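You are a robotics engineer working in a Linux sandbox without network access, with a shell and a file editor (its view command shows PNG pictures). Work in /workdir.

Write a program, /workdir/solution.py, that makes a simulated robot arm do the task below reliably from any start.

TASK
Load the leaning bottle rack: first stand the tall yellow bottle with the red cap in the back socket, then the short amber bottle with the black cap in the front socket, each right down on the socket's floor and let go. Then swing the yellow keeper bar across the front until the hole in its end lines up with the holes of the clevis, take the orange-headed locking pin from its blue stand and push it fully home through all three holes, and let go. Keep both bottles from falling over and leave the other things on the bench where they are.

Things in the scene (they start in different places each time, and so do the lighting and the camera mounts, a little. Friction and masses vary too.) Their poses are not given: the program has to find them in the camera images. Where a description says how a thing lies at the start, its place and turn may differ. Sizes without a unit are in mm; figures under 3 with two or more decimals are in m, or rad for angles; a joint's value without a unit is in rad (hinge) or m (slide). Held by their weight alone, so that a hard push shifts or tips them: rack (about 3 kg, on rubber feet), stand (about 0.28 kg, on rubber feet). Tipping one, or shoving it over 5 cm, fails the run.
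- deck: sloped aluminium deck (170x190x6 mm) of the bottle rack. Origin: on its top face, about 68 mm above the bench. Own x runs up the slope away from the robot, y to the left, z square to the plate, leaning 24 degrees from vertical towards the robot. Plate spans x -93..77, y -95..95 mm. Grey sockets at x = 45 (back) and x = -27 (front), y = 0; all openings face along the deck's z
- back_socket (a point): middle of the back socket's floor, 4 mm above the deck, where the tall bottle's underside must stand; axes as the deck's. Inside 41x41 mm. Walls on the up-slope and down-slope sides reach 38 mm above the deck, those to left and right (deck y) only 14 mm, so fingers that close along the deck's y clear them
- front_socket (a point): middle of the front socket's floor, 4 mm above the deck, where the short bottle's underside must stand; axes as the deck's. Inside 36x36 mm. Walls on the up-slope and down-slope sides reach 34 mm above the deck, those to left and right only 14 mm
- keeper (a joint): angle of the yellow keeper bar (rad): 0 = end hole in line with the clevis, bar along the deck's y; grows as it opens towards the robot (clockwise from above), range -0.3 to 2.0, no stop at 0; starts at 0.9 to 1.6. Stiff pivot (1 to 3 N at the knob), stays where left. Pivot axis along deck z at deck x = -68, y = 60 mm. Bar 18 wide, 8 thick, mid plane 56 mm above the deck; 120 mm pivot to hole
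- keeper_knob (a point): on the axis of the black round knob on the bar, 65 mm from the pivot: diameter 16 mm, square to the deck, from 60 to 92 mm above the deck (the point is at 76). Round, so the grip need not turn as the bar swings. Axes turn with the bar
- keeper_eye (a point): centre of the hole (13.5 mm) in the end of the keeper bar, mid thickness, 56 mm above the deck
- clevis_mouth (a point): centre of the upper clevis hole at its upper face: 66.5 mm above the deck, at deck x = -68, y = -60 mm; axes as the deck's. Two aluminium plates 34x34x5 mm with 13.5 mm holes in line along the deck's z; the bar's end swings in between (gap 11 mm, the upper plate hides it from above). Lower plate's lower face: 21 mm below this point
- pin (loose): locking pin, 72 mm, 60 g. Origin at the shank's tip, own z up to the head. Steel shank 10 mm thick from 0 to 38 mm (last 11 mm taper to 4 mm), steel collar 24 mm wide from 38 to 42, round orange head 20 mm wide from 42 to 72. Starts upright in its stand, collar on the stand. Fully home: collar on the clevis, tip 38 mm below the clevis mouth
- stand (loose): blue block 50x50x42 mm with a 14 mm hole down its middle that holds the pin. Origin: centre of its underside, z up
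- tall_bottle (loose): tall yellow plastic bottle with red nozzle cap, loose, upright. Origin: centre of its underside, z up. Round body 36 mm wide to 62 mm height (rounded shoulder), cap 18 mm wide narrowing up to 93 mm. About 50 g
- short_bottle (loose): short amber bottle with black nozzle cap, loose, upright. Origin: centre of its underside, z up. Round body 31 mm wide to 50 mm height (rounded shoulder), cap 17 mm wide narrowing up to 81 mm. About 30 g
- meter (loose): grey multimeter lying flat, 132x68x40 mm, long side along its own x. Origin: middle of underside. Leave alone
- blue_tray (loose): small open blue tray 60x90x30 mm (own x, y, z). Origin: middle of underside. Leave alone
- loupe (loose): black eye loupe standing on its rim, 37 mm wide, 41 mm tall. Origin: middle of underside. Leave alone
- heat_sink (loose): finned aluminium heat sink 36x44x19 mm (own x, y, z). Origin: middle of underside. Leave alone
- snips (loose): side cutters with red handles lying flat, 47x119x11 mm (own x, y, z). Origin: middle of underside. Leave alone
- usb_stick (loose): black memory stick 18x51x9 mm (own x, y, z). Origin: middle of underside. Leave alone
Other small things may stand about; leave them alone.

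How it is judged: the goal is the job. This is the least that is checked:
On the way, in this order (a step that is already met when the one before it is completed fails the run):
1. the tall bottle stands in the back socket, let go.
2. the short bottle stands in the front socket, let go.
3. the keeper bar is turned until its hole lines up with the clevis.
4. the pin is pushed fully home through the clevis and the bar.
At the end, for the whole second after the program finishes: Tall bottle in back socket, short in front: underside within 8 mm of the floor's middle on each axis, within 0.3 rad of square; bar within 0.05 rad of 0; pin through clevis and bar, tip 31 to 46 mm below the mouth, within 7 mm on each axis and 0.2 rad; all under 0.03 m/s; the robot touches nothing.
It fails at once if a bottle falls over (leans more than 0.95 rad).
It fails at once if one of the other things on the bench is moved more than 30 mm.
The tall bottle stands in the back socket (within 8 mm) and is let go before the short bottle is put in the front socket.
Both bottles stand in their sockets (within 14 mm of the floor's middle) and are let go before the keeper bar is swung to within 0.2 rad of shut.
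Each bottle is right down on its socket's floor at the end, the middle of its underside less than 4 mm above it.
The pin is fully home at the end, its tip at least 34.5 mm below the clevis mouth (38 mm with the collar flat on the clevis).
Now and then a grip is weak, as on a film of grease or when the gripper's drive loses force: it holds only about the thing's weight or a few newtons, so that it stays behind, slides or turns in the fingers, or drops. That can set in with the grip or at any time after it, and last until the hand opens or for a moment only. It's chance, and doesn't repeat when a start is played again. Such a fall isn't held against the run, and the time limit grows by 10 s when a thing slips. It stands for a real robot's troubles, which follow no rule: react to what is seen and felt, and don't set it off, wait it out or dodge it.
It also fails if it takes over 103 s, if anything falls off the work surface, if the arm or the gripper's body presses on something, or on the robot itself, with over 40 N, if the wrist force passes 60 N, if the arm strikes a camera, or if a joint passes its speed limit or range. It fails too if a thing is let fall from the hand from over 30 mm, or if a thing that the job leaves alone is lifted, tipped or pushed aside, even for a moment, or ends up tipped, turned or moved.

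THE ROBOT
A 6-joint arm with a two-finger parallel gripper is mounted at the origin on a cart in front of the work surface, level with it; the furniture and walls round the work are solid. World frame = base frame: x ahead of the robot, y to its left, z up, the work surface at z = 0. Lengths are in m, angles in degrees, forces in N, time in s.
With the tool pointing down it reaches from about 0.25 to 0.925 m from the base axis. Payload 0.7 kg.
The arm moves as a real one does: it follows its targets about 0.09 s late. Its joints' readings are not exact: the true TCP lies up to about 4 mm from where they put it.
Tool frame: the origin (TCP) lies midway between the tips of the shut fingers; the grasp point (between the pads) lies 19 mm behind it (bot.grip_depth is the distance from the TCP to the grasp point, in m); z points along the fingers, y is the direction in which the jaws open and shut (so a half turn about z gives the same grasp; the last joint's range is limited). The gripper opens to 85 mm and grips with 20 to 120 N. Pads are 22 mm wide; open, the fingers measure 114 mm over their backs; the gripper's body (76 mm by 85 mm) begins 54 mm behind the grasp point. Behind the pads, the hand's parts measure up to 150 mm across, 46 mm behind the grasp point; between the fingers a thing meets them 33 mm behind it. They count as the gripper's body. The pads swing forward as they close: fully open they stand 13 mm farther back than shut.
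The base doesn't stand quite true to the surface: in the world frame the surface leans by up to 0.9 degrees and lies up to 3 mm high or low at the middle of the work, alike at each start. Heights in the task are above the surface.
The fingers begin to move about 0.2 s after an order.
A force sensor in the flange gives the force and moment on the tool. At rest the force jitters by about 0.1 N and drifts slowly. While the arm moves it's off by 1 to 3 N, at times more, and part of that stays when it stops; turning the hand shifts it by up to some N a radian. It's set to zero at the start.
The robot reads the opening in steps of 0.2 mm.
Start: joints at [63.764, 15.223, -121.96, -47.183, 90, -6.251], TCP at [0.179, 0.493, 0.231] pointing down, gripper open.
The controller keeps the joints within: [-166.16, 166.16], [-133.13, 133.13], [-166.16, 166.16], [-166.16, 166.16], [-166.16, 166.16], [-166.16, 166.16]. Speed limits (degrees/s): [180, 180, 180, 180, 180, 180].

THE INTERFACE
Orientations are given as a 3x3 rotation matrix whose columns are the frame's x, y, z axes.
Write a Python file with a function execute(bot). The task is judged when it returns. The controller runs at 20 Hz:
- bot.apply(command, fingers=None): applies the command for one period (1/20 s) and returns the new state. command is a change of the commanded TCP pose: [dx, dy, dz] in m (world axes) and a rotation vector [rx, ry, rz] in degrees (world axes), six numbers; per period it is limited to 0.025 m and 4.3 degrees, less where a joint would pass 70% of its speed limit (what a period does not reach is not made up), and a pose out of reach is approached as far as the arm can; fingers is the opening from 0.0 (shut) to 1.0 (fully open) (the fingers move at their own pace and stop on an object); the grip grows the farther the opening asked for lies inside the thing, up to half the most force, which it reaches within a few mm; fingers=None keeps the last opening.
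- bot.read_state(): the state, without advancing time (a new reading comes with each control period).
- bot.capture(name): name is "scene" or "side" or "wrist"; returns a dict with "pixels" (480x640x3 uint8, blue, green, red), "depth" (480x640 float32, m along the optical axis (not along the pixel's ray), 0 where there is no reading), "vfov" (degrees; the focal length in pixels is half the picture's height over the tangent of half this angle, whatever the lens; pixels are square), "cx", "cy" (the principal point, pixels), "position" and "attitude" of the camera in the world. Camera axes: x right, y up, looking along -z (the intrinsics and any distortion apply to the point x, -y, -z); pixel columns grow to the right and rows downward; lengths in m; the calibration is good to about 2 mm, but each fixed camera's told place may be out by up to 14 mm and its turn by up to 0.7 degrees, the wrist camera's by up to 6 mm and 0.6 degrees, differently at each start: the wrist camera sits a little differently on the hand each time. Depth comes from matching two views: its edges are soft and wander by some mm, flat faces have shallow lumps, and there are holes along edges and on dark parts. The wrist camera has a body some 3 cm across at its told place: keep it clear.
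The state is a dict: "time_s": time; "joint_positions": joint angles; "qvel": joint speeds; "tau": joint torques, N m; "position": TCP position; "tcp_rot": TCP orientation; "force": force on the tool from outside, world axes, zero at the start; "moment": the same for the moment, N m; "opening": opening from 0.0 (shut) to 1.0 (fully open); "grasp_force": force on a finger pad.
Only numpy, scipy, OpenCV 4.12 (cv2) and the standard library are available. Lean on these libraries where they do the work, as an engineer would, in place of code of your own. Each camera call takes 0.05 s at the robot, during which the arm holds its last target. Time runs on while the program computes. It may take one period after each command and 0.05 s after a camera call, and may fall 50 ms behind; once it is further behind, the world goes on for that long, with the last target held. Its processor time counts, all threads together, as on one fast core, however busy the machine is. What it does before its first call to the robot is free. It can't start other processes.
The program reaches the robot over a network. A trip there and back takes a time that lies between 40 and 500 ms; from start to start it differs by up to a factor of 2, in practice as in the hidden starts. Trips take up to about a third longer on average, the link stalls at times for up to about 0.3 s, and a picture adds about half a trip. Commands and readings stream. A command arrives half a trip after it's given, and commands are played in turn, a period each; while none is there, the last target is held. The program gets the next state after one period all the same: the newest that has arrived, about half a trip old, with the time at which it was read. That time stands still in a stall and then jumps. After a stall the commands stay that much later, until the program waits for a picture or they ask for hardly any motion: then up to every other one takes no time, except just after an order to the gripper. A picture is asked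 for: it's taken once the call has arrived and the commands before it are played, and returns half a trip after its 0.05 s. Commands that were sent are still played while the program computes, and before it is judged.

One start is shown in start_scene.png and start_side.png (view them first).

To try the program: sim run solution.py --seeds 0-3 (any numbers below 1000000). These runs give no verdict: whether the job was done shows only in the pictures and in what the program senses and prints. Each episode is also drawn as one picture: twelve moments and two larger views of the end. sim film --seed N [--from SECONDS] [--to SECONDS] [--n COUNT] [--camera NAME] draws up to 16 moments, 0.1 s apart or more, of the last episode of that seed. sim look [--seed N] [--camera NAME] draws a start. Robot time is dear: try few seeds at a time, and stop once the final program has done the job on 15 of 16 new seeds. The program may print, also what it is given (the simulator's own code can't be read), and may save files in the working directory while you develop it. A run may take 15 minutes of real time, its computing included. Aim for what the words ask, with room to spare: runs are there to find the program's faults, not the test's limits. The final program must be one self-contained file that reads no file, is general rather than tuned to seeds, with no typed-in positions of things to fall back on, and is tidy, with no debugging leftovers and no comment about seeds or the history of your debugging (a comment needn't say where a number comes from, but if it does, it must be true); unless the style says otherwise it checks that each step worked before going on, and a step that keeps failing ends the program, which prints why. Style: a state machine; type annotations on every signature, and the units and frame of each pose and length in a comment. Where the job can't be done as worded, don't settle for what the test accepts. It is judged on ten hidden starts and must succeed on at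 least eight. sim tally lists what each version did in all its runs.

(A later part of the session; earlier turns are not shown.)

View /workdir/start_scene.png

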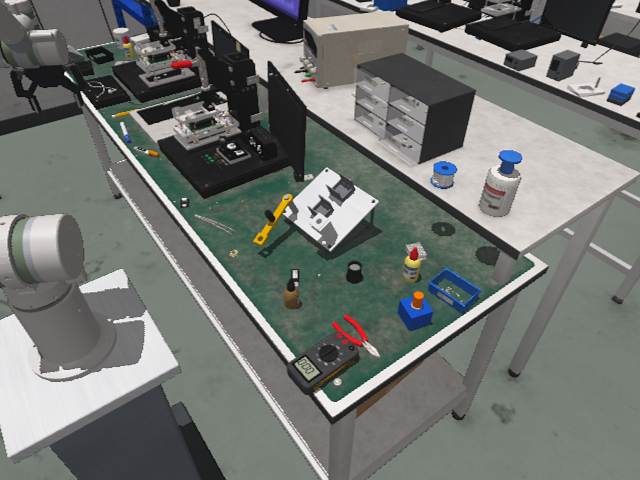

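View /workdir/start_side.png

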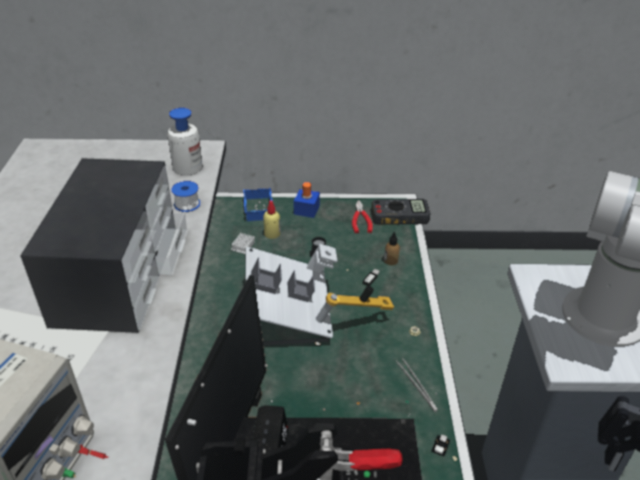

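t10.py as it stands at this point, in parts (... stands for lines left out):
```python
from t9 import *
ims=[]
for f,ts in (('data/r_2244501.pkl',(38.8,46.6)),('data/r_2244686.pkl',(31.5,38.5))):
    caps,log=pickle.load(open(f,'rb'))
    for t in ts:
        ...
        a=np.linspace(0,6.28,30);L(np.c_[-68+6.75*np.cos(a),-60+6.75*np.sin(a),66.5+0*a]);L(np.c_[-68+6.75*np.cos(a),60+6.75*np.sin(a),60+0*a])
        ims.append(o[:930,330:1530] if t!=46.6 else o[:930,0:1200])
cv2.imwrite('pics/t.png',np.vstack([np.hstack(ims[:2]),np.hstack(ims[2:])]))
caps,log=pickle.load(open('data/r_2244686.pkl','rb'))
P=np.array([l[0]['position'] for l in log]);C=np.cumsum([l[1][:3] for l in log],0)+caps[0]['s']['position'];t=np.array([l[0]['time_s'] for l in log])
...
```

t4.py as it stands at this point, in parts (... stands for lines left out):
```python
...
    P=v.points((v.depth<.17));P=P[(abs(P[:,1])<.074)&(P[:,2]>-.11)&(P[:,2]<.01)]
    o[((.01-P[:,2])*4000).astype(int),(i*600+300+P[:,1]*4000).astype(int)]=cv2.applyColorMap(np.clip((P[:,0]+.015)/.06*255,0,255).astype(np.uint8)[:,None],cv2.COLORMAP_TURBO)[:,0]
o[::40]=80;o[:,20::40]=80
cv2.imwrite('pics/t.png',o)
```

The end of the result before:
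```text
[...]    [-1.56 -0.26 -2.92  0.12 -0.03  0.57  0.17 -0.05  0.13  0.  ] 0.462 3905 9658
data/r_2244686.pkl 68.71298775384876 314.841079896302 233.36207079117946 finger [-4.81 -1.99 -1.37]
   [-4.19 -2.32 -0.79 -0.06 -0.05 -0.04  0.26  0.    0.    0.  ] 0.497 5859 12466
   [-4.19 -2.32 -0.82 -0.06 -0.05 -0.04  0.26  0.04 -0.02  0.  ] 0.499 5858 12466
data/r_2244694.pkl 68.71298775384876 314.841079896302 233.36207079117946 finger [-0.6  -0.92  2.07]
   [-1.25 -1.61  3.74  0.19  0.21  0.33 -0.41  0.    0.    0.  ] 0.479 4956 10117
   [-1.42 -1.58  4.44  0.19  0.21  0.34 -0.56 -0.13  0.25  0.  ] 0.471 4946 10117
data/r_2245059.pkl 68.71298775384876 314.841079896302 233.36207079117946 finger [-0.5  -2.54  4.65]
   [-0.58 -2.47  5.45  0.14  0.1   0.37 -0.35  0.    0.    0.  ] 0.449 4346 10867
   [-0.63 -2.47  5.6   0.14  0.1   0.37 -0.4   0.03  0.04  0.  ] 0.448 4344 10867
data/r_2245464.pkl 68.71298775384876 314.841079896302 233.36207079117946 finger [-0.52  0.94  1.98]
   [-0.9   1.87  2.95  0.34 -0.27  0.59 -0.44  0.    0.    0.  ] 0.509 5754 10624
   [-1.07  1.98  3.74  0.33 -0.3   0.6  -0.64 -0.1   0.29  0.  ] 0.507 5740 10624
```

```bash
cd /workdir; cat > t12.py <<'E'
from t9 import *
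for f in sorted(glob.glob('data/r_*')):
    caps,log=pickle.load(open(f,'rb'))
    for c,c2 in zip(caps,caps[1:]):
        if c['name']!='wrist' or c['s']['time_s']<2 or c['state'] not in('LOCATE_RACK','INSERT'):continue
        v=V(c);d=Pose(*c2['deck'])
        P=v.points(v.hsv[...,1]<60,2);L=d.into(P);P=P[(abs(L[:,2])<.004)&(abs(abs(L[:,1])-.058)<.028)&(abs(L[:,0]-.01)<.06)]
        n=np.linalg.eigh(np.cov(P.T))[1][:,0];n*=np.sign(n[2]);d=frame(d.p+n*np.median((P-d.p)@n),n,d.r[:,0])
        out=[]
        for P,A,O in(([(x,.095,0) for x in np.linspace(-.04,.07,30)],X,Y),([(x,-.095,0) for x in np.linspace(-.03,.07,30)],X,-Y),([(.077,y,0) for y in np.r_[-.09:-.03:.004,.03:.09:.004]],Y,X),([(-.093,y,0) for y in np.r_[-.025:.03:.004]],Y,-X)):
            P=d.out(P);N=v.edge_normals(P,np.tile(d.r@A,(len(P),1)),np.tile(d.r@O,(len(P),1)));e,b=find_edges(v.pixels[...,2].astype(np.float32),v.project(P),N,6)
            R=v.rays(e[:,1],e[:,0])@d.r;eye=d.into(v.camera.p);H=eye+R*(-eye[2]/R[:,2:]);out.append(np.median(H@O)*1e3)
        print(f[-8:-4],c['state'][:3],c['item'][:4],np.array(out),'w %.1f l %.1f'%(out[0]+out[1],out[2]+out[3]),'eye',eye*1e3)
caps,log=pickle.load(open('data/r_2244686.pkl','rb'));c=[c for c in caps if c['state']=='INSERT'][0]
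cv2.imwrite('pics/t.png',cv2.resize(c['pixels'][160:300,160:500],None,fx=5,fy=5,interpolation=0))
E
python3 t12.py
```

View /workdir/pics/t.png

```text
3337 LOC tall [94.65 93.79 76.85 92.08] w 188.4 l 168.9 eye [ 60.28   4.85 314.34]
3337 INS tall [93.48 94.62 78.07 91.09] w 188.1 l 169.2 eye [122.66  10.34 231.96]
3337 INS shor [94.89 93.11 76.95 92.3 ] w 188.0 l 169.3 eye [ 50.43  12.52 217.44]
3337 INS pin [94.68 93.54 77.01 98.35] w 188.2 l 175.4 eye [ 10.69 -48.62 274.53]
4501 LOC tall [94.81 93.2  76.88 91.28] w 188.0 l 168.2 eye [ 43.08  12.92 323.29]
4501 INS tall [92.75 94.82 78.11 92.43] w 187.6 l 170.5 eye [118.43  13.42 237.29]
4501 INS shor [92.68 94.78 76.98 93.02] w 187.5 l 170.0 eye [ 47.78  14.93 218.2 ]
4501 INS pin [94.74 93.07 77.05 97.39] w 187.8 l 174.4 eye [ 10.29 -47.55 275.53]
4686 LOC tall [93.03 94.6  76.93 91.26] w 187.6 l 168.2 eye [ 47.77   5.75 318.52]
4686 INS tall [92.44 94.83 77.99 91.31] w 187.3 l 169.3 eye [115.73  16.16 234.23]
4686 INS shor [92.48 94.71 76.96 93.85] w 187.2 l 170.8 eye [ 48.28  17.36 217.44]
4686 INS pin [94.68 92.77 76.98 95.82] w 187.4 l 172.8 eye [ 10.27 -44.55 274.3 ]
4686 INS pin [94.87 92.62 77.   96.94] w 187.5 l 173.9 eye [  4.05 -46.02 272.74]
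4694 LOC tall [94.6  94.37 76.93 92.26] w 189.0 l 169.2 eye [ 51.78  19.3  301.2 ]
4694 INS tall [94.62 94.22 78.19 91.55] w 188.8 l 169.7 eye [122.18  15.2  229.96]
4694 INS shor [94.76 93.86 76.97 90.24] w 188.6 l 167.2 eye [ 47.93  14.64 211.83]
4694 INS pin [94.53 94.23 76.97 98.1 ] w 188.8 l 175.1 eye [ 11.05 -44.51 270.57]
5059 LOC tall [94.51 94.19 76.92 92.19] w 188.7 l 169.1 eye [ 60.75  22.43 316.72]
5059 INS tall [94.72 93.77 78.07 91.43] w 188.5 l 169.5 eye [119.12  16.59 226.45]
5059 INS shor [94.77 93.57 76.97 92.38] w 188.3 l 169.3 eye [ 48.63  16.3  213.13]
5464 LOC tall [94.59 94.48 76.95 92.38] w 189.1 l 169.3 eye [ 51.69  14.12 317.33]
5464 INS tall [94.35 94.4  78.06 91.87] w 188.7 l 169.9 eye [116.87  12.86 224.58]
5464 INS shor [94.85 93.66 77.01 91.79] w 188.5 l 168.8 eye [ 48.58  12.11 215.8 ]
5464 INS pin [94.35 94.32 76.95 97.67] w 188.7 l 174.6 eye [  9.84 -47.92 273.03]
```

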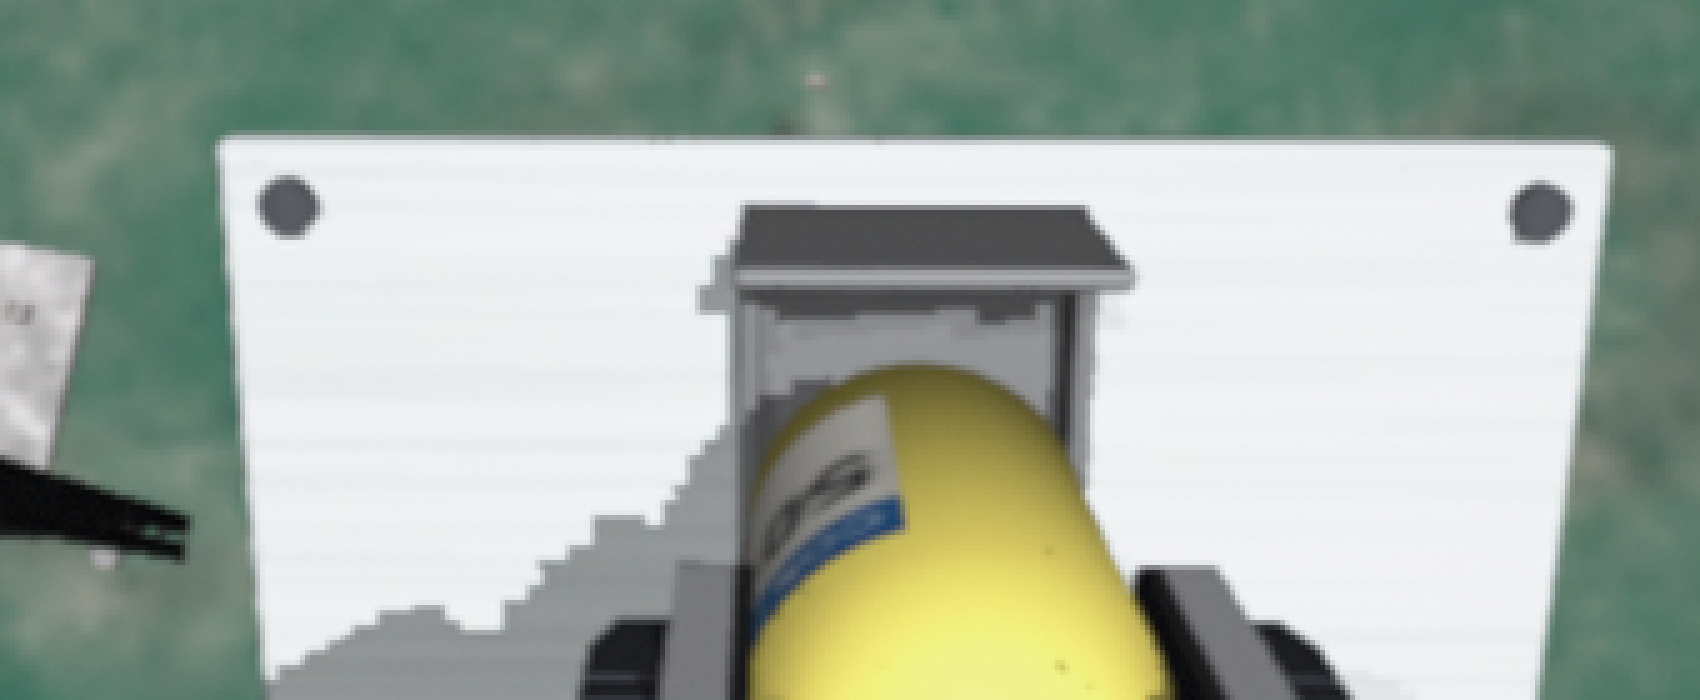

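```bash
cd /workdir; cat > t13.py <<'E'
from t9 import *
import solution as S,inspect
src=inspect.getsource(detect_deck).replace("    count, labels","    DBG.append((pale,leaning,normals))\n    count, labels").replace("    if abs(angle_b","    print('  n',normal,len(plate))\n    if abs(angle_b")
S.DBG=[];exec(src,S.__dict__)
for f in sorted(glob.glob('data/p1*'))[:1]+sorted(glob.glob('data/r_*')):
    caps,log=pickle.load(open(f,'rb'));c=[c for c in caps if c['name']=='scene'][0]
    d=S.detect_deck(V(c));print(f,d and d.p*1e3,d and np.degrees(np.arctan2(d.r[1,0],d.r[0,0])),caps[-1].get('deck',[0])[0]*1e3)
cv2.imwrite('pics/t.png',np.vstack([np.hstack([cv2.resize(np.dstack([p,l,l]).astype(np.uint8)[30:170,60:240]*255,None,fx=3,fy=3,interpolation=0) for p,l,n in S.DBG[i:i+3]]) for i in(0,3)]))
E
python3 t13.py
```

View /workdir/pics/t.png

```text
  n [-0.01 -0.01  1.  ] 2274
data/p1_236656.pkl None None 0.0
  n [-0.4   0.04  0.91] 469
data/r_2243337.pkl [602.11  29.11  72.08] -6.239244447410269 [598.82  34.6   69.56]
  n [-0.38 -0.04  0.92] 466
data/r_2244501.pkl [625.81  45.16  70.32] 6.106992261752724 [634.78  45.23  69.16]
  n [-0.41  0.04  0.91] 440
data/r_2244686.pkl [621.4   39.1   71.15] -5.057832703923967 [624.91  46.16  69.32]
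  n [-0.38 -0.01  0.93] 468
data/r_2244694.pkl [644.69  17.07  58.12] 1.2302967910710019 [642.08  14.69  69.13]
  n [-0.38  0.02  0.92] 548
data/r_2245059.pkl [649.77 -13.3   77.49] -3.1158763141255426 [646.26 -18.13  68.02]
  n [-0.36  0.06  0.93] 393
data/r_2245464.pkl [652.1   30.57  71.16] -9.8153631803433 [657.06  37.47  66.94]
```

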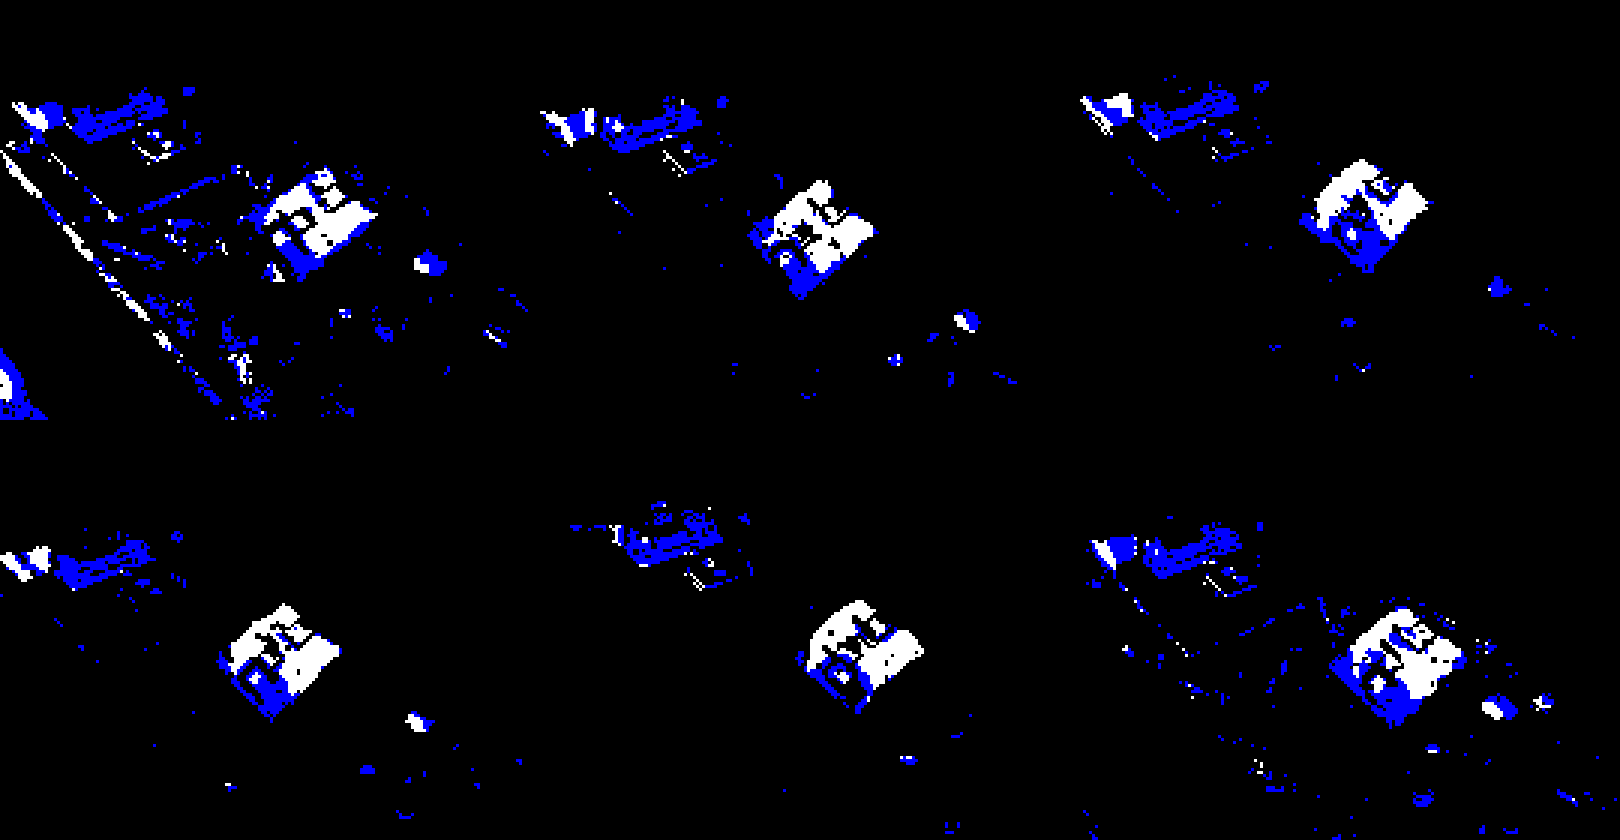

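```bash
cd /workdir; python3 - <<'E'
s=open('solution.py').read()
def rep(a,b,n=1):
    global s
    assert s.count(a)>=1,a
    s=s.replace(a,b)
def between(a,b,new):
    global s
    i=s.index(a);j=s.index(b,i) if b else len(s)
    s=s[:i]+new+s[j:]

rep('''TRAVEL, APPROACH''','''WRIST_RADIUS = 0.065  # m, of a ball round each wrist joint
WORK_RANGE = (0.28, 0.85)  # m from the base axis, within which things are looked for
TRAVEL, APPROACH''')
rep('''DECK_X, DECK_HALF_Y, DECK_THICKNESS = (-0.093, 0.077), 0.095, 0.006
''','''DECK_X, DECK_HALF_Y, DECK_THICKNESS = (-0.093, 0.077), 0.095, 0.006
DECK_INSET = 0.001  # the outline in pictures lies about this far inside the plate's nominal edge
''')
rep("KEEPER_TOLERANCE = 0.015  # rad","KEEPER_AIM, KEEPER_TOLERANCE = 0.007, 0.02  # rad: while the knob is held, and once it is let go")
rep("SQUEEZE = 0.005  # how far inside a thing's width the jaws are ordered","SQUEEZE = 0.005  # how far inside a thing's width the jaws are ordered\nGAPE = 0.024  # how much wider than a thing they are on the way to it")
rep("MAX_TRIES = 4","MIN_CLEARANCE = 0.003  # m, between the hand and anything it is not to touch\nMAX_TRIES = 4")
rep("Vector = Sequence[float] | Array\n","Vector = Sequence[float] | Array\nColourRange = tuple[tuple[int, int, int], tuple[int, int, int]]  # lowest and highest OpenCV HSV\n")
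rep("hsv_range: tuple[tuple[int, int, int], tuple[int, int, int]]","hsv_range: ColourRange")
rep("    colour: tuple[tuple[int, int, int], tuple[int, int, int]]  # OpenCV HSV range of the gripped part\n","    colour: ColourRange  # of the gripped part\n    band: tuple[float, float]  # m, item z: where the gripped part begins and ends\n")
rep("(36, 185, 255)), 0.036,","(36, 185, 255)), (0.0, 0.062), 0.036,")
rep("(21, 190, 240)), 0.031,","(21, 190, 255)), (0.0, 0.050), 0.031,")
rep("((5, 180, 80), (18, 255, 255)), 0.020,","((5, 150, 80), (27, 255, 255)), (0.042, 0.072), 0.020,")
rep("KEEPER_COLOUR = ((18, 190, 70), (33, 255, 255))  # OpenCV HSV range","KEEPER_COLOUR: ColourRange = ((19, 180, 70), (33, 255, 255))")

between("def reachable","# ---------------------------------------------------------------- the things",'''def reachable(tcp: Pose) -> bool:
    """Whether the arm can take a TCP pose (world frame)."""
    return bool(np.all(np.abs(joint_angles(tcp)) < JOINT_RANGE))


def in_work_range(points: Array) -> Array:
    """Which points (m, world frame) are at a working distance from the robot."""
    radius = np.hypot(points[..., 0], points[..., 1])
    return (radius > WORK_RANGE[0]) & (radius < WORK_RANGE[1])


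def clearance(tcp: Pose, opening: float, obstacles: Array) -> float:
    """Gap (m) from the hand and wrist, at a TCP pose and opening (m), to obstacle points (world frame)."""
    if not reachable(tcp):
        return -np.inf
    boxes = np.array([  # centre and half size (m, tool frame)
        [[0, 0, -0.022], [0.012, opening / 2 + 0.015, 0.022]],  # fingers
        [[0, 0, -0.072], [0.020, 0.060 + 0.18 * opening, 0.028]],  # linkage
        [[0, 0, -0.166], [0.043, 0.043, 0.093]],  # body
        [[0.078, -0.012, -0.143], [0.022, 0.022, 0.022]],  # camera
    ])
    q = joint_angles(tcp)
    link = WRIST_LINK * (pose(rotvec=q[0] * Z) @ pose(rotvec=(q[1] - q[2] + q[3]) * Y)).z
    balls = tcp.p - TOOL_LENGTH * tcp.z - np.outer([0, 0.5, 1], link)
    above_bench = float(balls[:, 2].min() - WRIST_RADIUS - 0.02)
    if len(obstacles) < 4:
        return above_bench
    outside = np.abs(tcp.into(obstacles)[:, None] - boxes[:, 0]) - boxes[:, 1]
    gaps = np.linalg.norm(np.maximum(outside, 0), axis=2) + np.minimum(outside.max(axis=2), 0)
    gaps = np.minimum(gaps.min(axis=1), cdist(obstacles, balls).min(axis=1) - WRIST_RADIUS)
    return min(above_bench, float(np.partition(gaps, 3)[3]))  # a few stray depth readings do not count


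''')
rep("from scipy.spatial.transform","from scipy.spatial.distance import cdist\nfrom scipy.spatial.transform")
rep("(cloud[..., 2] > 0.015) & (cloud[..., 2] < 0.125) & (np.hypot(cloud[..., 0], cloud[..., 1]) < 0.85)","(cloud[..., 2] > 0.025) & (cloud[..., 2] < 0.125) & in_work_range(cloud)")
rep("    centre = centre + normal * np.median((nearby - centre) @ normal)\n","")
rep("outline[flank_seen, 2] = -DECK_THICKNESS","outline[flank_seen, 2] = -DECK_THICKNESS / 2")
between('''    def misfit(x: Array) -> Array:
        trial = deck @ pose(x[:3], x[3:])''',"    for reach in reaches:",'''    def misfit(x: Array) -> Array:
        trial = deck @ pose(x[:3], x[3:6])
        rim = trial.out(outline - (DECK_INSET + x[6]) * outward)
        edge_error = ((view.project(rim) - found) * normals).sum(1)[used]
        drift = guess.inv() @ trial
        doubts = [*(drift.p / 0.003), drift.r[1, 0] / 0.02, x[6] / 0.0005]
        return np.concatenate([edge_error / 0.7, trial.into(plate)[:, 2] / 0.001, doubts])

''')
rep("points = deck.out(outline)\n","points = deck.out(outline - DECK_INSET * outward)\n")
rep("(pixels > 8) & (pixels < np.array(view.depth.shape[::-1]) - 8)","(found > 5) & (found < np.array(view.depth.shape[::-1]) - 6)")
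rep('''np.zeros(6), loss="cauchy", x_scale=[1e-3] * 3 + [1e-2] * 3, ftol=1e-4)
        deck = deck @ pose(fit.x[:3], fit.x[3:])''','''np.zeros(7), loss="soft_l1", x_scale="jac", ftol=1e-4)
        deck = deck @ pose(fit.x[:3], fit.x[3:6])''')

rep('''    points = points[np.abs(item.distance(guess.into(points))) < reach]
''','''    local = guess.into(points)
    points = points[(np.abs(item.distance(local)) < reach) & (local[:, 2] > item.band[0] - 0.006)]
''')
between("def spot_item","# ---------------------------------------------------------------- the arm",'''def locate_item(view: View, item: Item, spot: Array, bench: float, deck: Pose) -> Pose | None:
    """Pose of an item near a spot (m), standing, leaning or lying; bench is a height (m). All world frame."""
    standing = pose([*spot[:2], bench + item.rest_height])
    found = track_item(view, item, standing, (0.02, 0.02, 0.002, 0.01, 0.01), 0.03)
    if found is not None and angle_between(found.z, Z) < 0.1 and abs(found.p[2] - standing.p[2]) < 0.006:
        return found
    points = view.points(view.coloured(item.colour))
    points = points[np.linalg.norm(points - spot, axis=1) < 0.05]
    if len(points) < 60:
        return None
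    middle = np.median(points, axis=0) - 0.35 * item.width * Z
    points = points[np.linalg.norm(points - middle, axis=1) < np.ptp(item.band)]
    cloud = view.points(stride=2)
    cloud = cloud[(np.linalg.norm(cloud - middle, axis=1) < item.length) & (cloud[:, 2] > bench + 0.004)]
    best, most = None, 0
    for axis in [Z, deck.z] + [pose(rotvec=a * Z).out(X) for a in np.arange(8) * np.pi / 4]:
        guess = frame(middle - np.mean(item.band) * axis, axis, Z if abs(axis[2]) < 0.5 else X)
        found, share = fit_item(item, thin(points, 150), guess, (0.02, 0.02, 0.03, 0.4, 0.4))
        support = np.sum(np.abs(item.distance(found.into(cloud))) < 0.002)
        if share > 0.7 and support > most:
            best, most = found, support
    return best


def spot_item(view: View, item: Item) -> list[Array]:
    """Middles (m, world frame) of the patches within reach with an item's colour and size, largest first."""
    mask = (view.coloured(item.colour) & ~view.coloured(KEEPER_COLOUR)).astype(np.uint8)
    mask = cv2.morphologyEx(mask, cv2.MORPH_OPEN, np.ones((3, 3), np.uint8))
    _, labels, stats, _ = cv2.connectedComponentsWithStats(cv2.dilate(mask, np.ones((5, 5), np.uint8)))
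    rows, columns = np.nonzero((mask > 0) & (view.depth > 0))
    cloud = view.camera.p + view.rays(rows, columns) * view.depth[rows, columns, None]
    spots = []
    for label in 1 + np.argsort(-stats[1:, cv2.CC_STAT_AREA]):
        points = cloud[labels[rows, columns] == label]
        if len(points) >= 12:
            middle = np.median(points, axis=0)
            size = np.percentile(np.linalg.norm(points - middle, axis=1), 80)
            if in_work_range(middle) and 0 < middle[2] < 0.15 and item.width / 5 < size < 0.04:
                spots.append(middle)
    return spots


''')
rep('''                self.step(self.target.shifted(min((self.tcp.p - self.target.p) @ direction, 0) * direction))
''','''                self.step(self.target.shifted(-3 * PERIOD * speed(left) * direction))  # undo the overrun
''')
between('''
    def rebase''','''

# ---------------------------------------------------------------- the job''','')
between("class State(Enum)",None,'''class State(Enum):
    LOCATE_RACK = auto()
    SEARCH = auto()
    FIND = auto()
    GRASP = auto()
    CARRY = auto()
    INSERT = auto()
    CHECK_SEAT = auto()
    PUT_BACK = auto()
    CHECK_KEEPER = auto()
    SWING_KEEPER = auto()
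    DONE = auto()


class Job:
    """The state machine: each state's method does one step, checks it and names the next state."""

    def __init__(self, bot: Any) -> None:
        self.arm = Arm(bot)
        self.todo = [TALL, SHORT, PIN]
        self.failures: Counter[tuple[Item, State]] = Counter()
        self.state = State.LOCATE_RACK
        self.deck = pose()  # world frame
        self.keeper = 0.0  # rad, the bar's angle when last seen
        self.scenery = np.empty((0, 3))  # m, world frame: what stands on and round the bench
        self.spots: dict[Item, list[Array]] = {}  # m, world frame: where to look for each item
        self.origins: dict[Item, tuple[Pose, Array]] = {}  # world frame: where it stood, and obstacles there
        self.place = pose()  # world frame: the current item while it is not held
        self.grasp = pose()  # world frame: the TCP for gripping it
        self.held = pose()  # tool frame: the current item while it is held

    @property
    def item(self) -> Item:
        return self.todo[0]

    def run(self) -> None:
        steps = {State.LOCATE_RACK: self.locate_rack, State.SEARCH: self.search, State.FIND: self.find,
                 State.GRASP: self.pick_up, State.CARRY: self.carry, State.INSERT: self.insert,
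                 State.CHECK_SEAT: self.check_seat, State.PUT_BACK: self.put_back,
                 State.CHECK_KEEPER: self.check_keeper, State.SWING_KEEPER: self.swing_keeper}
        while self.state is not State.DONE:
            self.state = steps[self.state]()

    # -- helpers

    def say(self, text: str) -> None:
        print(f"{self.arm.state['time_s']:5.1f} s  {text}")

    def retry(self, why: str, then: State) -> State:
        """Count a failure of the current step and go on with another state, or give up."""
        self.failures[self.item, self.state] += 1
        if self.failures[self.item, self.state] >= MAX_TRIES:
            raise StepFailed(f"{why} ({MAX_TRIES} failures in this step)")
        self.say(why)
        return then

    def over_deck(self, at: Vector, turn: float = 0.0) -> Pose:
        """TCP pose (world frame) at a point (m, deck frame), square to the deck, turned (rad) about its z."""
        return self.deck @ pose(at, turn * Z) @ FACING_DOWN

    def at_knob(self, angle: float, lift: float = 0.0) -> Pose:
        """TCP pose (world frame) lift (m) above the grip on the knob, at a keeper angle (rad)."""
        knob = PIVOT - KNOB_ARM * np.array([np.sin(angle), np.cos(angle), 0])
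        return self.over_deck(knob + (KNOB_GRIP_HEIGHT + lift) * Z, -angle)

    def holding_at(self, height: float) -> Pose:
        """TCP pose (world frame) that puts the held item on its seat's axis at a height (m, deck z)."""
        return self.deck @ pose([*self.item.seat[:2], height]) @ self.held.inv()

    def route(self, goal: Pose, height: float) -> list[Pose]:
        """Waypoints to a TCP pose (world frame) that cross over at no less than a height (m, world z)."""
        return [tcp.shifted(max(height - tcp.p[2], 0) * Z) for tcp in (self.arm.target, goal)] + [goal]

    def look_at_rack(self) -> View:
        """Take a wrist picture and bring the deck's pose up to date with it."""
        view = self.arm.look()
        self.deck = refine_deck(view, self.deck, (8, 3)) or self.deck
        return view

    def is_gripping(self) -> bool:
        """Whether the pads are still stopped by the current item."""
        return self.arm.opening > self.item.width - SQUEEZE + 0.001 and self.arm.state["grasp_force"] > 0

    def see_held(self, view: View) -> Pose | None:
        """The current item's pose (tool frame) between the fingers, or None if it is not there."""
        tcp = self.arm.tcp
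        found = track_item(view, self.item, tcp @ self.held, (0.005, 0.001, 0.01, 0.005, 0.2), 0.025)
        if found is None or not self.is_gripping():
            return None
        found = tcp.inv() @ found
        return frame(found.p, found.z, np.cross(found.z, Y))

    def plan_grasp(self, place: Pose, obstacles: Array) -> Pose | None:
        """The best TCP pose for gripping the item at place, clear of obstacle points (m). All world frame."""
        item = self.item
        options: list[tuple[Pose, float]] = []  # each with a cost (m of clearance)
        if place.z[2] > 0.8:
            grip = frame(place.out(item.grip_height * Z), place.z, X)
            obstacles = obstacles[grip.into(obstacles)[:, 2] > -0.006]
            options = [(grip @ pose(rotvec=yaw * Z) @ FACING_DOWN, 0.003 * abs(yaw))
                       for yaw in np.radians(np.arange(-90, 91, 10))]
        else:  # a lying item is gripped at a slant from its top end, so that it can be stood up again
            grip = frame(place.out((item.grip_height + 0.008) * Z), place.z, -Z)
            for slant in np.radians([40, 50, 60, 70]):
                beyond = (item.width / 2 - PAD_HALF_WIDTH * np.cos(slant) - 0.003) / np.sin(slant)
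                tcp = grip @ pose(rotvec=-slant * Y) @ FACING_DOWN @ pose(beyond * Z)
                options += [(tcp @ pose(rotvec=flip * Z), 0.01 * slant) for flip in (0, np.pi)]
        rated = [(clearance(tcp, item.width + GAPE, obstacles), cost, tcp) for tcp, cost in options]
        for gap, _, tcp in sorted(rated, key=lambda rating: rating[1] - min(rating[0], 0.02)):
            if gap > MIN_CLEARANCE and (place.z[2] > 0.8 or self.plan_put_back(tcp.inv() @ place, tcp)):
                return tcp
        return None

    def plan_put_back(self, held: Pose, start: Pose) -> list[Pose] | None:
        """TCP waypoints (world frame) from start to just above the held (tool frame) item's first place."""
        origin, obstacles = self.origins[self.item]
        rated = []
        for spin in np.radians(np.arange(0, 360, 20)):
            tcp = origin @ pose(rotvec=spin * Z) @ held.inv()
            gap = clearance(tcp, self.item.width + GAPE, obstacles)
            if gap > MIN_CLEARANCE:
                rated.append((0.004 * Rotation.from_matrix(tcp.r @ start.r.T).magnitude() - min(gap, 0.02), tcp))
        for _, tcp in sorted(rated, key=lambda rating: rating[0]):
            waypoints = [start.shifted(max(0.22 - start.p[2], 0.02) * Z), tcp.shifted(0.17 * Z), tcp.shifted(0.055 * Z)]
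            if timed_knots(start, waypoints, TRAVEL) is not None:
                return waypoints
        return None

    # -- states

    def locate_rack(self) -> State:
        self.arm.calibrate()
        scene = self.arm.shoot("scene")
        rough = detect_deck(scene) or detect_deck(self.arm.shoot("side"))
        if rough is None:
            return self.retry("the rack is not seen by the fixed cameras", State.LOCATE_RACK)
        self.spots = {item: spot_item(scene, item)[:1] for item in self.todo}
        cloud = scene.points(stride=4)
        self.scenery = cloud[(cloud[:, 2] > 0.03) & (cloud[:, 0] > WORK_RANGE[0])]
        self.deck = rough
        self.arm.move(self.over_deck([-0.02, 0, 0.17]))
        view = self.arm.look()
        deck = refine_deck(view, detect_deck(view) or rough, (14, 6, 3))
        if deck is None:
            return self.retry("the rack's deck is not recognised from close by", State.LOCATE_RACK)
        self.deck = deck
        return State.FIND

    def search(self) -> State:
        """Look over the bench with all three cameras for an item that is not where it was."""
        arm, item = self.arm, self.item
        ends = [self.deck.p] + [origin.p for origin, _ in self.origins.values()]
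        middle = (ends[0] + ends[-1]) / 2 - (0.08 + 0.05 * self.failures[item, State.SEARCH]) * X
        arm.move(*self.route(pose([*middle[:2], 0.28]) @ FACING_DOWN, 0.22), opening=FULL_OPENING)
        spots = self.spots[item] = []
        for view in (arm.look(), arm.shoot("scene"), arm.shoot("side")):
            for spot in spot_item(view, item)[:1]:
                if all(np.linalg.norm(spot - other) > 0.05 for other in spots):
                    spots.append(spot)
        return State.FIND if spots else self.retry(f"the {item.name} is nowhere to be seen", State.SEARCH)

    def find(self) -> State:
        """Look down on the item, measure how it lies and choose a grip."""
        arm, item = self.arm, self.item
        if not self.spots[item]:
            return State.SEARCH
        spot = self.spots[item].pop(0)
        above = pose([spot[0] - 0.03, spot[1], max(0.20, spot[2] + 0.11)]) @ FACING_DOWN
        arm.move(*self.route(above, 0.20), opening=FULL_OPENING)
        view = arm.look()
        cloud = view.points(stride=3)
        near = cloud[np.linalg.norm(cloud[:, :2] - spot[:2], axis=1) < 0.15]
        ground = near[np.abs(near[:, 2]) < 0.012, 2]
        bench = float(np.median(ground)) if len(ground) else 0.0
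        place = locate_item(view, item, spot, bench, self.deck)
        if place is None:
            return self.retry(f"the {item.name} is not where it seemed to be", State.FIND)
        near = near[(near[:, 2] > bench + 0.008) & (near[:, 2] < above.p[2] - 0.02)]
        range_to = np.linalg.norm(self.scenery[:, :2] - spot[:2], axis=1)
        obstacles = np.vstack([thin(near[item.distance(place.into(near)) > 0.008], 1500),
                               thin(self.scenery[(range_to > 0.15) & (range_to < 0.4)], 700)])
        self.origins.setdefault(item, (pose(place.p), obstacles))
        grasp = self.plan_grasp(place, obstacles)
        if grasp is None:
            self.spots[item].append(spot)
            return self.retry(f"there is no room to grip the {item.name}", State.FIND)
        self.place, self.grasp = place, grasp
        return State.GRASP

    def pick_up(self) -> State:
        """Grip the item and check, with a short lift, that it comes along."""
        arm, item = self.arm, self.item
        back = pose([0, 0, item.grip_height - item.length - 0.015])
        arm.move(*self.route(self.grasp @ back, 0.13), opening=item.width + GAPE)
        place = track_item(arm.look(), item, self.place, (0.005, 0.005, 0.002, 0.01, 0.01), 0.012)
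        self.spots[item] = [self.place.out(np.mean(item.band) * Z)]
        if place is None:
            return self.retry(f"lost sight of the {item.name}", State.FIND)
        grasp = self.grasp.shifted(place.out(item.grip_height * Z) - self.place.out(item.grip_height * Z))
        arm.move(grasp @ back @ pose(0.01 * Z), grasp, speed=APPROACH)
        arm.set_jaws(item.width - SQUEEZE)
        expected = grasp.inv() @ place
        self.held = frame(expected.p, expected.z, np.cross(expected.z, Y))
        upright = place.z[2] > 0.8
        arm.move(grasp.shifted(0.012 * (place.z if upright else Z)), speed=APPROACH)
        held = self.see_held(arm.look())
        if held is None or np.linalg.norm(held.out(item.grip_height * Z) - expected.out(item.grip_height * Z)) > 0.005:
            if self.is_gripping():
                arm.feel(grasp, lambda left: CREEP, 5)
            arm.set_jaws(item.width + GAPE)
            arm.move(grasp @ back, speed=APPROACH)
            return self.retry(f"the {item.name} did not come up with the hand", State.FIND)
        self.held = held
        return State.CARRY if upright else self.retry(f"the {item.name} has to be stood up", State.PUT_BACK)

    def carry(self) -> State:
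        arm, item = self.arm, self.item
        drawn = arm.target.shifted(0.045 * (arm.target @ self.held).z)
        lifted = drawn.shifted(max(CARRY_HEIGHT - (drawn @ self.held).p[2], 0) * Z)
        arm.move(drawn, lifted, self.holding_at(0.125), self.holding_at(item.entry + 0.020))
        return State.INSERT

    def insert(self) -> State:
        """Line the item up with its seat as both are seen now, feel it home and let go."""
        arm, item = self.arm, self.item
        held = self.see_held(self.look_at_rack())
        if held is None:
            arm.set_jaws(item.width + 0.014)
            return self.retry(f"the {item.name} has slipped out of the hand", State.SEARCH)
        self.held = held
        if angle_between(held.z, -Z) > 0.2:
            arm.move(arm.target.shifted(0.06 * self.deck.z))
            return self.retry(f"the {item.name} has turned in the fingers", State.PUT_BACK)
        arm.move(self.holding_at(item.entry + 0.005), speed=APPROACH)
        arm.hold(0.3)
        beyond = 0.003  # m past the seat, so that the force tells when it is reached
        rim = item.entry - item.seat[2] + beyond  # m still to go on passing the rim

        def speed(left: float) -> float:
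            return CREEP if left < beyond + 0.005 else 1.5 * CREEP if left > rim - 0.005 else 2.5 * CREEP

        arm.feel(self.holding_at(item.seat[2] - beyond), speed, 9 if item is PIN else 6)
        self.held = self.see_held(arm.look()) or self.held
        gap = self.deck.into((arm.tcp @ self.held).p)[2] - item.seat[2]
        if gap > 0.005 and self.is_gripping():
            arm.move(arm.target.shifted((rim + 0.015 - gap) * self.deck.z), speed=APPROACH)
            return self.retry(f"the {item.name} stuck {gap * 1000:.0f} mm short of home", State.INSERT)
        arm.set_jaws(item.width + 0.014)
        return State.CHECK_SEAT

    def check_seat(self) -> State:
        arm, item = self.arm, self.item
        arm.move(arm.target.shifted(0.08 * self.deck.z), speed=2 * APPROACH)
        view = self.look_at_rack()
        home = self.deck @ pose(item.seat)
        place = track_item(view, item, home, (0.003, 0.003, 0.01, 0.05, 0.05), 0.02)
        if place is None:
            return self.retry(f"the {item.name} is not in its place", State.SEARCH)
        off, lean = home.into(place.p), angle_between(place.z, home.z)
        report = f"{np.round(off * 1000, 1)} mm from home, leaning {lean:.2f} rad"
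        if np.abs(off[:2]).max() > 0.006 or off[2] > 0.003 or lean > 0.18:
            self.spots[item] = [place.out(np.mean(item.band) * Z)]
            return self.retry(f"the {item.name} is not seated: {report}", State.FIND)
        self.say(f"the {item.name} is seated: {report}")
        self.todo.pop(0)
        if not self.todo:
            return State.DONE
        return State.CHECK_KEEPER if self.item is PIN else State.FIND

    def put_back(self) -> State:
        """Stand an item that is held askew where it first stood, to grip it afresh."""
        arm, item = self.arm, self.item
        origin = self.origins[item][0]
        waypoints = self.plan_put_back(self.held, arm.target)
        if waypoints is None:
            raise StepFailed(f"there is no way to stand the {item.name} up")
        arm.move(*waypoints)
        held = self.see_held(arm.look())
        if held is None:
            return self.retry(f"the {item.name} has slipped out of the hand", State.SEARCH)
        down = frame(origin.p, Z, (arm.target @ held).r[:, 0]) @ held.inv()
        arm.move(down.shifted((0.045 if item is PIN else 0.015) * Z), speed=APPROACH)
        arm.hold(0.3)
        arm.feel(down.shifted(-0.006 * Z), lambda left: CREEP if left < 0.012 else 2 * CREEP, 5)
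        arm.set_jaws(item.width + GAPE)
        arm.move(arm.target @ pose([0, 0, -0.07]), speed=APPROACH)
        self.spots[item] = [origin.out(np.mean(item.band) * Z)]
        return State.FIND

    def check_keeper(self) -> State:
        self.arm.move(self.over_deck([-0.07, 0.01, 0.15]), opening=FULL_OPENING)
        angle = keeper_angle(self.look_at_rack(), self.deck)
        if angle is None:
            return self.retry("the keeper bar is not seen", State.CHECK_KEEPER)
        self.keeper = angle
        if abs(angle) < KEEPER_TOLERANCE:
            self.say(f"the keeper is shut: {angle:.3f} rad")
            return State.FIND
        return self.retry(f"the keeper stands at {angle:.3f} rad", State.SWING_KEEPER)

    def swing_keeper(self) -> State:
        """Lead the knob round the pivot, turning the hand with it, and trim the end by sight."""
        arm = self.arm
        arm.move(self.at_knob(self.keeper, 0.04), opening=KNOB_WIDTH + 0.02)
        angle = keeper_angle(self.look_at_rack(), self.deck) or self.keeper
        arm.move(self.at_knob(angle, 0.03), self.at_knob(angle), speed=APPROACH)
        arm.set_jaws(KNOB_WIDTH - 0.002)
        led_to = min(angle, 0.05)
        arm.move(*map(self.at_knob, np.linspace(angle, led_to, 16)[1:]), speed=0.05)
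        for _ in range(3):
            arm.hold(0.2)
            view = arm.look()
            angle = keeper_angle(view, refine_deck(view, self.deck, (8, 3)) or self.deck)
            if angle is None or not KEEPER_AIM < abs(angle) < 0.15:
                break
            led_to -= angle
            arm.move(self.at_knob(led_to), speed=2 * CREEP)
        arm.set_jaws(KNOB_WIDTH + 0.014)
        arm.move(self.at_knob(led_to, 0.04), speed=2 * APPROACH)
        return State.CHECK_KEEPER


def execute(bot: Any) -> None:
    job = Job(bot)
    try:
        job.run()
    except StepFailed as error:
        job.say(f"stopped in {job.state.name}: {error}")
    else:
        job.say("done")
''')
between("    def plan(self","    def feel",'''    def move(self, *waypoints: Pose, speed: float = TRAVEL, opening: float | None = None) -> None:
        """Move smoothly through the waypoints at speed (m/s), perhaps ordering an opening (m) first."""
        knots = timed_knots(self.target, waypoints, speed)
        if knots is None:
            raise StepFailed(f"the arm cannot reach {waypoints[-1].p.round(3)}")
        clock = np.arange(-3, knots[-1, 0] / PERIOD + 5) * PERIOD
        path = np.column_stack([np.interp(clock, knots[:, 0], column) for column in knots.T[1:]])
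        for width in (7, 3):
            path = uniform_filter1d(path, width, axis=0, mode="nearest")
        for p, r in zip(path[:, :3], Rotation.from_matrix(path[:, 3:].reshape(-1, 3, 3)).as_matrix()):
            self.step(Pose(p, r), opening)
            opening = None

''')
rep("def in_work_range",'''def timed_knots(start: Pose, waypoints: Sequence[Pose], speed: float) -> Array | None:
    """Rows of time (s), TCP position (m) and axes (world frame) along straight legs; None if out of reach.

    The timing keeps within speed (m/s) and the turning and joint rates.
    """
    rows, joints = [np.concatenate([[0], start.p, start.r.ravel()])], joint_angles(start)
    for goal in waypoints:
        turn = Rotation.from_matrix(start.r.T @ goal.r).as_rotvec()
        span = max(np.linalg.norm(goal.p - start.p) / speed, np.linalg.norm(turn) / TURN_RATE, 1e-3)
        parts = int(span / 0.15) + 1
        for share in np.arange(1, parts + 1) / parts:
            knot = (start @ pose(rotvec=share * turn)).shifted(share * (goal.p - start.p))
            before, joints = joints, joint_angles(knot)
            stride = np.abs(joints - before).max()
            if not np.all(np.abs(joints) < JOINT_RANGE) or stride > 1:
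                return None
            time = rows[-1][0] + max(span / parts, stride / JOINT_RATE)
            rows.append(np.concatenate([[time], knot.p, knot.r.ravel()]))
        start = goal
    return np.array(rows)


def in_work_range''')
rep("CARRY_HEIGHT = 0.125","CARRY_HEIGHT = 0.14")
open('solution.py','w').write(s)
E
python3 t9.py data/r_2244501.pkl data/r_2244686.pkl data/r_2245464.pkl | cut -c1-150
cat > t14.py <<'E'
from t9 import *
import time
for f in sorted(glob.glob('data/r_*')):
    caps,log=pickle.load(open(f,'rb'));sc=V([c for c in caps if c['name']=='scene'][0]);print(f,detect_deck(sc).p)
    for n,it in IT.items():
        sp=spot_item(sc,it);c=[c for c in caps if c['state']=='FIND' and c['item']==n and c['name']=='wrist'][0];t=time.time()
        p=locate_item(V(c),it,sp[0],0.002,Pose(*c['deck']));print('  ',n,len(sp),sp[0]*1e3,p and p.p*1e3,p and p.z,round(time.time()-t,3),[s*1e3 for s in spot_item(V(c),it)])
E
python3 t14.py
```

```text
data/r_2244501.pkl mount [-0.78  2.96 -3.23]
12.4 INSERT [0. 0. 0.] [0. 0. 0.] clevis [ 0. -0.  0.] tcp [43.69  0.66 88.89] 9 held [-0.12 -0.59 33.8 ] [0.87 0.34] was [ 0.03 -0.48 34.23] [0.72 0.
16.9 CHECK_SEAT [-0.31  0.12  0.11] [ 0.01  0.02 -0.01] clevis [-0.29  0.12  0.13] tcp [ 42.64   0.99 111.85] 9 
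25.3 INSERT [-0.49  0.62 -0.01] [ 0.05  0.02 -0.01] clevis [-0.48  0.58 -0.04] tcp [-29.08   0.83  71.14] 9 held [ 0.61 -0.63 22.05] [0.03 0.65] was [
29.6 CHECK_SEAT [-0.65  0.7   0.02] [0.14 0.03 0.02] clevis [-0.6   0.52 -0.1 ] tcp [-29.12   1.04 100.31] 9 
30.6 SWING_KEEPER [-1.25  1.46 -0.03] [ 0.05 -0.01 -0.01] clevis [-1.27  1.42 -0.1 ] tcp [-76.12   9.83 133.66] 1.524 
32.7 SWING_KEEPER [-0.3   1.66  0.8 ] [ 0.07 -0.34 -0.02] clevis [-0.71  1.6   0.32] tcp [-131.89   56.03  110.57] 1.531 
38.8 SWING_KEEPER [-1.72  1.52  0.4 ] [ 0.13 -0.05  0.11] clevis [-1.67  1.24  0.21] tcp [-74.79  10.21 135.25] -0.005 
46.6 INSERT [-2.2   1.04  0.68] [0.08 0.02 0.16] clevis [-2.01  0.76  0.62] tcp [-66.13 -61.15 127.94] -0.004 held [-1.38  0.19 46.53] [ 0.96 -0.  ] w
51.2 CHECK_SEAT [-2.38  1.16  0.7 ] [ 0.11 -0.07  0.16] clevis [-2.3   0.85  0.5 ] tcp [-68.39 -59.64 148.24] -0.003 
data/r_2244686.pkl mount [-1.99  5.    0.14]
12.0 INSERT [0. 0. 0.] [0. 0. 0.] clevis [ 0.  0. -0.] tcp [43.47  3.29 88.52] 9 held [-0.37  0.22 33.42] [ 0.62 -0.24] was [-0.34  0.47 33.71] [ 0.72
16.7 CHECK_SEAT [-0.12  0.02  0.04] [-0.03  0.05  0.01] clevis [-0.06  0.06  0.13] tcp [ 43.33  -1.66 111.4 ] 9 
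25.8 INSERT [-0.38 -0.11  0.17] [ 0.03 -0.05 -0.  ] clevis [-0.44 -0.14  0.08] tcp [-26.66   2.81  73.58] 9 held [-1.04 -0.05 23.15] [-0.26  0.35] was
30.4 CHECK_SEAT [-0.58 -0.09  0.17] [ 0.01  0.02 -0.04] clevis [-0.6  -0.05  0.18] tcp [-27.15  -0.02  97.31] 9 
31.5 SWING_KEEPER [-1.16 -0.06  0.56] [ 0.01 -0.03 -0.01] clevis [-1.2  -0.06  0.51] tcp [-75.83  10.45 133.25] 0.934 
33.2 SWING_KEEPER [-1.59 -0.22  0.5 ] [-0.11  0.06 -0.06] clevis [-1.59 -0.02  0.69] tcp [-118.43   21.43  110.  ] 0.933 
38.5 SWING_KEEPER [-1.26 -0.15  0.51] [ 0.03 -0.09  0.13] clevis [-1.23 -0.34  0.36] tcp [-73.58   9.12 135.63] -0.003 
39.5 SWING_KEEPER [ 0.12 -0.22  0.57] [ 0.02 -0.04  0.1 ] clevis [ 0.17 -0.36  0.5 ] tcp [-70.27  -6.49 109.65] 0.014 
43.6 SWING_KEEPER [-1.43 -0.16  0.63] [ 0.02 -0.13  0.13] clevis [-1.43 -0.34  0.46] tcp [-71.86   9.28 136.34] -0.023 
53.4 INSERT [-1.15 -0.53  0.66] [ 0.05 -0.07  0.14] clevis [-1.09 -0.75  0.52] tcp [-66.4  -59.57 131.02] -0.021 held [ 1.23 -0.05 48.14] [-0.36 -0.11
56.5 INSERT [-1.09 -0.48  0.73] [-0.02 -0.12  0.09] clevis [-1.14 -0.57  0.6 ] tcp [-70.02 -61.88 128.74] 0.005 held [ 1.08  0.05 48.46] [-0.21 -0.14]
61.3 CHECK_SEAT [-1.35 -0.43  0.67] [-0.03 -0.05  0.12] clevis [-1.28 -0.55  0.64] tcp [-69.59 -59.79 151.42] 0.003 
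data/r_2245464.pkl mount [ 0.94 -0.1   2.04]
12.9 INSERT [0. 0. 0.] [0. 0. 0.] clevis [ 0.  0. -0.] tcp [40.05  1.21 83.4 ] 9 held [ 1.82 -0.15 31.69] [ 0.69 -0.06] was [ 1.99 -0.21 31.6 ] [0.58 
17.6 CHECK_SEAT [-0.18  0.02  0.01] [-0.11 -0.1   0.06] clevis [-0.24  0.09  0.01] tcp [ 41.39  -0.11 111.82] 9 
26.4 INSERT [ 0.22  0.71 -0.1 ] [-0.01 -0.13 -0.03] clevis [ 0.05  0.75 -0.24] tcp [-28.45   0.14  74.06] 1.373 held [ 0.75  0.03 23.41] [0.01 0.02] w
30.7 CHECK_SEAT [-0.17  0.75 -0.25] [-0.02 -0.11  0.01] clevis [-0.3   0.76 -0.36] tcp [-28.55  -1.44 102.9 ] 9 
31.8 SWING_KEEPER [-0.38  1.21 -0.42] [-0.02 -0.06 -0.06] clevis [-0.52  1.3  -0.47] tcp [-76.57   7.84 133.18] 1.349 
33.8 SWING_KEEPER [ 0.81  2.57 -0.19] [ 0.21 -0.24 -0.06] clevis [ 0.47  2.4  -0.7 ] tcp [-131.98   44.3   110.17] 1.35 
39.7 SWING_KEEPER [-0.35  1.14 -0.49] [-0.   -0.11  0.02] clevis [-0.45  1.11 -0.63] tcp [-72.79   9.95 135.72] -0.019 
40.7 SWING_KEEPER [-0.21  1.12 -0.41] [-0.04 -0.07 -0.03] clevis [-0.32  1.19 -0.45] tcp [-68.34  -5.58 109.29] -0.016 
45.0 SWING_KEEPER [-0.46  1.15 -0.59] [-0.04 -0.23  0.02] clevis [-0.71  1.17 -0.82] tcp [-74.1    9.36 136.5 ] -0.022 
46.0 SWING_KEEPER [-0.23  1.11 -0.36] [-0.08 -0.09  0.  ] clevis [-0.33  1.2  -0.38] tcp [-66.74  -5.75 110.93] -0.018 
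50.2 SWING_KEEPER [-0.32  0.88 -0.45] [ 0.08 -0.09  0.15] clevis [-0.28  0.61 -0.64] tcp [-74.89  10.64 135.91] -0.006 
59.2 INSERT [-0.96  0.96 -0.33] [-0.   -0.13  0.06] clevis [-1.05  0.9  -0.48] tcp [-66.46 -60.43 130.86] -0.008 held [-1.86  0.08 47.92] [1.39 0.06] 
63.9 CHECK_SEAT [-1.07  0.94 -0.45] [ 0.05 -0.13  0.11] clevis [-1.11  0.75 -0.66] tcp [-68.18 -58.7  151.4 ] 0.005 
data/r_2243337.pkl [0.6  0.03 0.07]
   tall bottle 1 [ 579.35 -294.59   43.56] [ 586.04 -282.91    1.49] [ 0.02 -0.01  1.  ] 0.028 [array([ 591.87, -282.21,   57.47])]
   short bottle 1 [ 621.01 -223.78   33.99] [ 625.1  -212.27    0.87] [-0.01 -0.01  1.  ] 0.026 [array([ 631.16, -211.15,   46.28])]
   pin 4 [ 576.96 -294.3    35.33] None None 0.005 [array([ 411.29, -207.17,   78.21])]
data/r_2244501.pkl [0.63 0.05 0.07]
   tall bottle 1 [ 558.04 -311.78   44.12] [ 573.37 -298.76    2.85] [ 0.01 -0.01  1.  ] 0.028 [array([ 577.91, -299.17,   59.81])]
   short bottle 1 [ 551.45 -189.38   35.48] [ 564.75 -179.02    2.41] [ 0.03 -0.01  1.  ] 0.026 [array([ 570.49, -178.93,   48.01])]
   pin 2 [ 430.7  -205.97   68.31] [ 441.88 -200.79    6.78] [-0.02 -0.    1.  ] 0.028 [array([ 442.19, -200.14,   78.54]), array([ 329.67, -289.73,   20.15])]
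data/r_2244686.pkl [0.62 0.04 0.07]
   tall bottle 1 [ 504.41 -209.47   36.59] [ 512.34 -192.85    3.04] [-0.  0.  1.] 0.022 [array([ 517.38, -193.1 ,   59.8 ]), array([381.43,  40.23,   7.99])]
   short bottle 1 [ 624.9  -265.89   35.33] [ 630.48 -250.22    2.5 ] [ 0.   -0.02  1.  ] 0.021 [array([ 636.14, -251.15,   46.99])]
   pin 3 [ 501.63 -211.86   32.01] None None 0.004 [array([ 556.67, -305.58,   77.24])]
data/r_2244694.pkl [0.65 0.02 0.06]
   tall bottle 1 [ 543.55 -318.75   31.32] [ 551.66 -315.53    1.98] [ 0.   -0.02  1.  ] 0.023 [array([ 557.84, -313.87,   57.64])]
   short bottle 2 [ 409.73 -151.1    23.11] [ 410.66 -144.19    2.6 ] [ 0.01 -0.01  1.  ] 0.019 [array([ 416.86, -143.14,   47.1 ])]
   pin 2 [ 654.86 -209.9    52.86] [ 658.04 -208.67    4.29] [-0.01  0.    1.  ] 0.018 [array([ 658.89, -207.99,   75.69]), array([595.41,   2.16, 104.54])]
data/r_2245059.pkl [ 0.65 -0.01  0.08]
   tall bottle 1 [ 516.25 -226.68   59.93] [ 514.94 -223.83    1.66] [-0. -0.  1.] 0.02 [array([ 521.94, -221.96,   57.68])]
   short bottle 1 [ 625.14 -222.75   40.92] [ 627.51 -217.8     0.16] [ 0. -0.  1.] 0.025 [array([ 633.43, -215.91,   45.55])]
   pin 1 [ 556.48 -352.11   68.95] [ 556.21 -353.43    4.57] [-0.01 -0.01  1.  ] 0.021 [array([ 564.38, -349.53,   65.69])]
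data/r_2245464.pkl [0.65 0.03 0.07]
   tall bottle 1 [ 386.71 -203.66   56.21] [ 396.49 -193.73    2.11] [0.01 0.   1.  ] 0.023 [array([ 402.6 , -192.22,   58.24])]
   short bottle 1 [ 618.25 -213.68   29.48] [ 629.73 -201.48    0.08] [0.02 0.01 1.  ] 0.022 [array([ 633.75, -201.22,   45.95])]
   pin 2 [ 548.77 -337.22   60.26] [ 560.64 -331.08    4.17] [-0.02 -0.    1.  ] 0.02 [array([ 558.34, -330.12,   75.94])]
```

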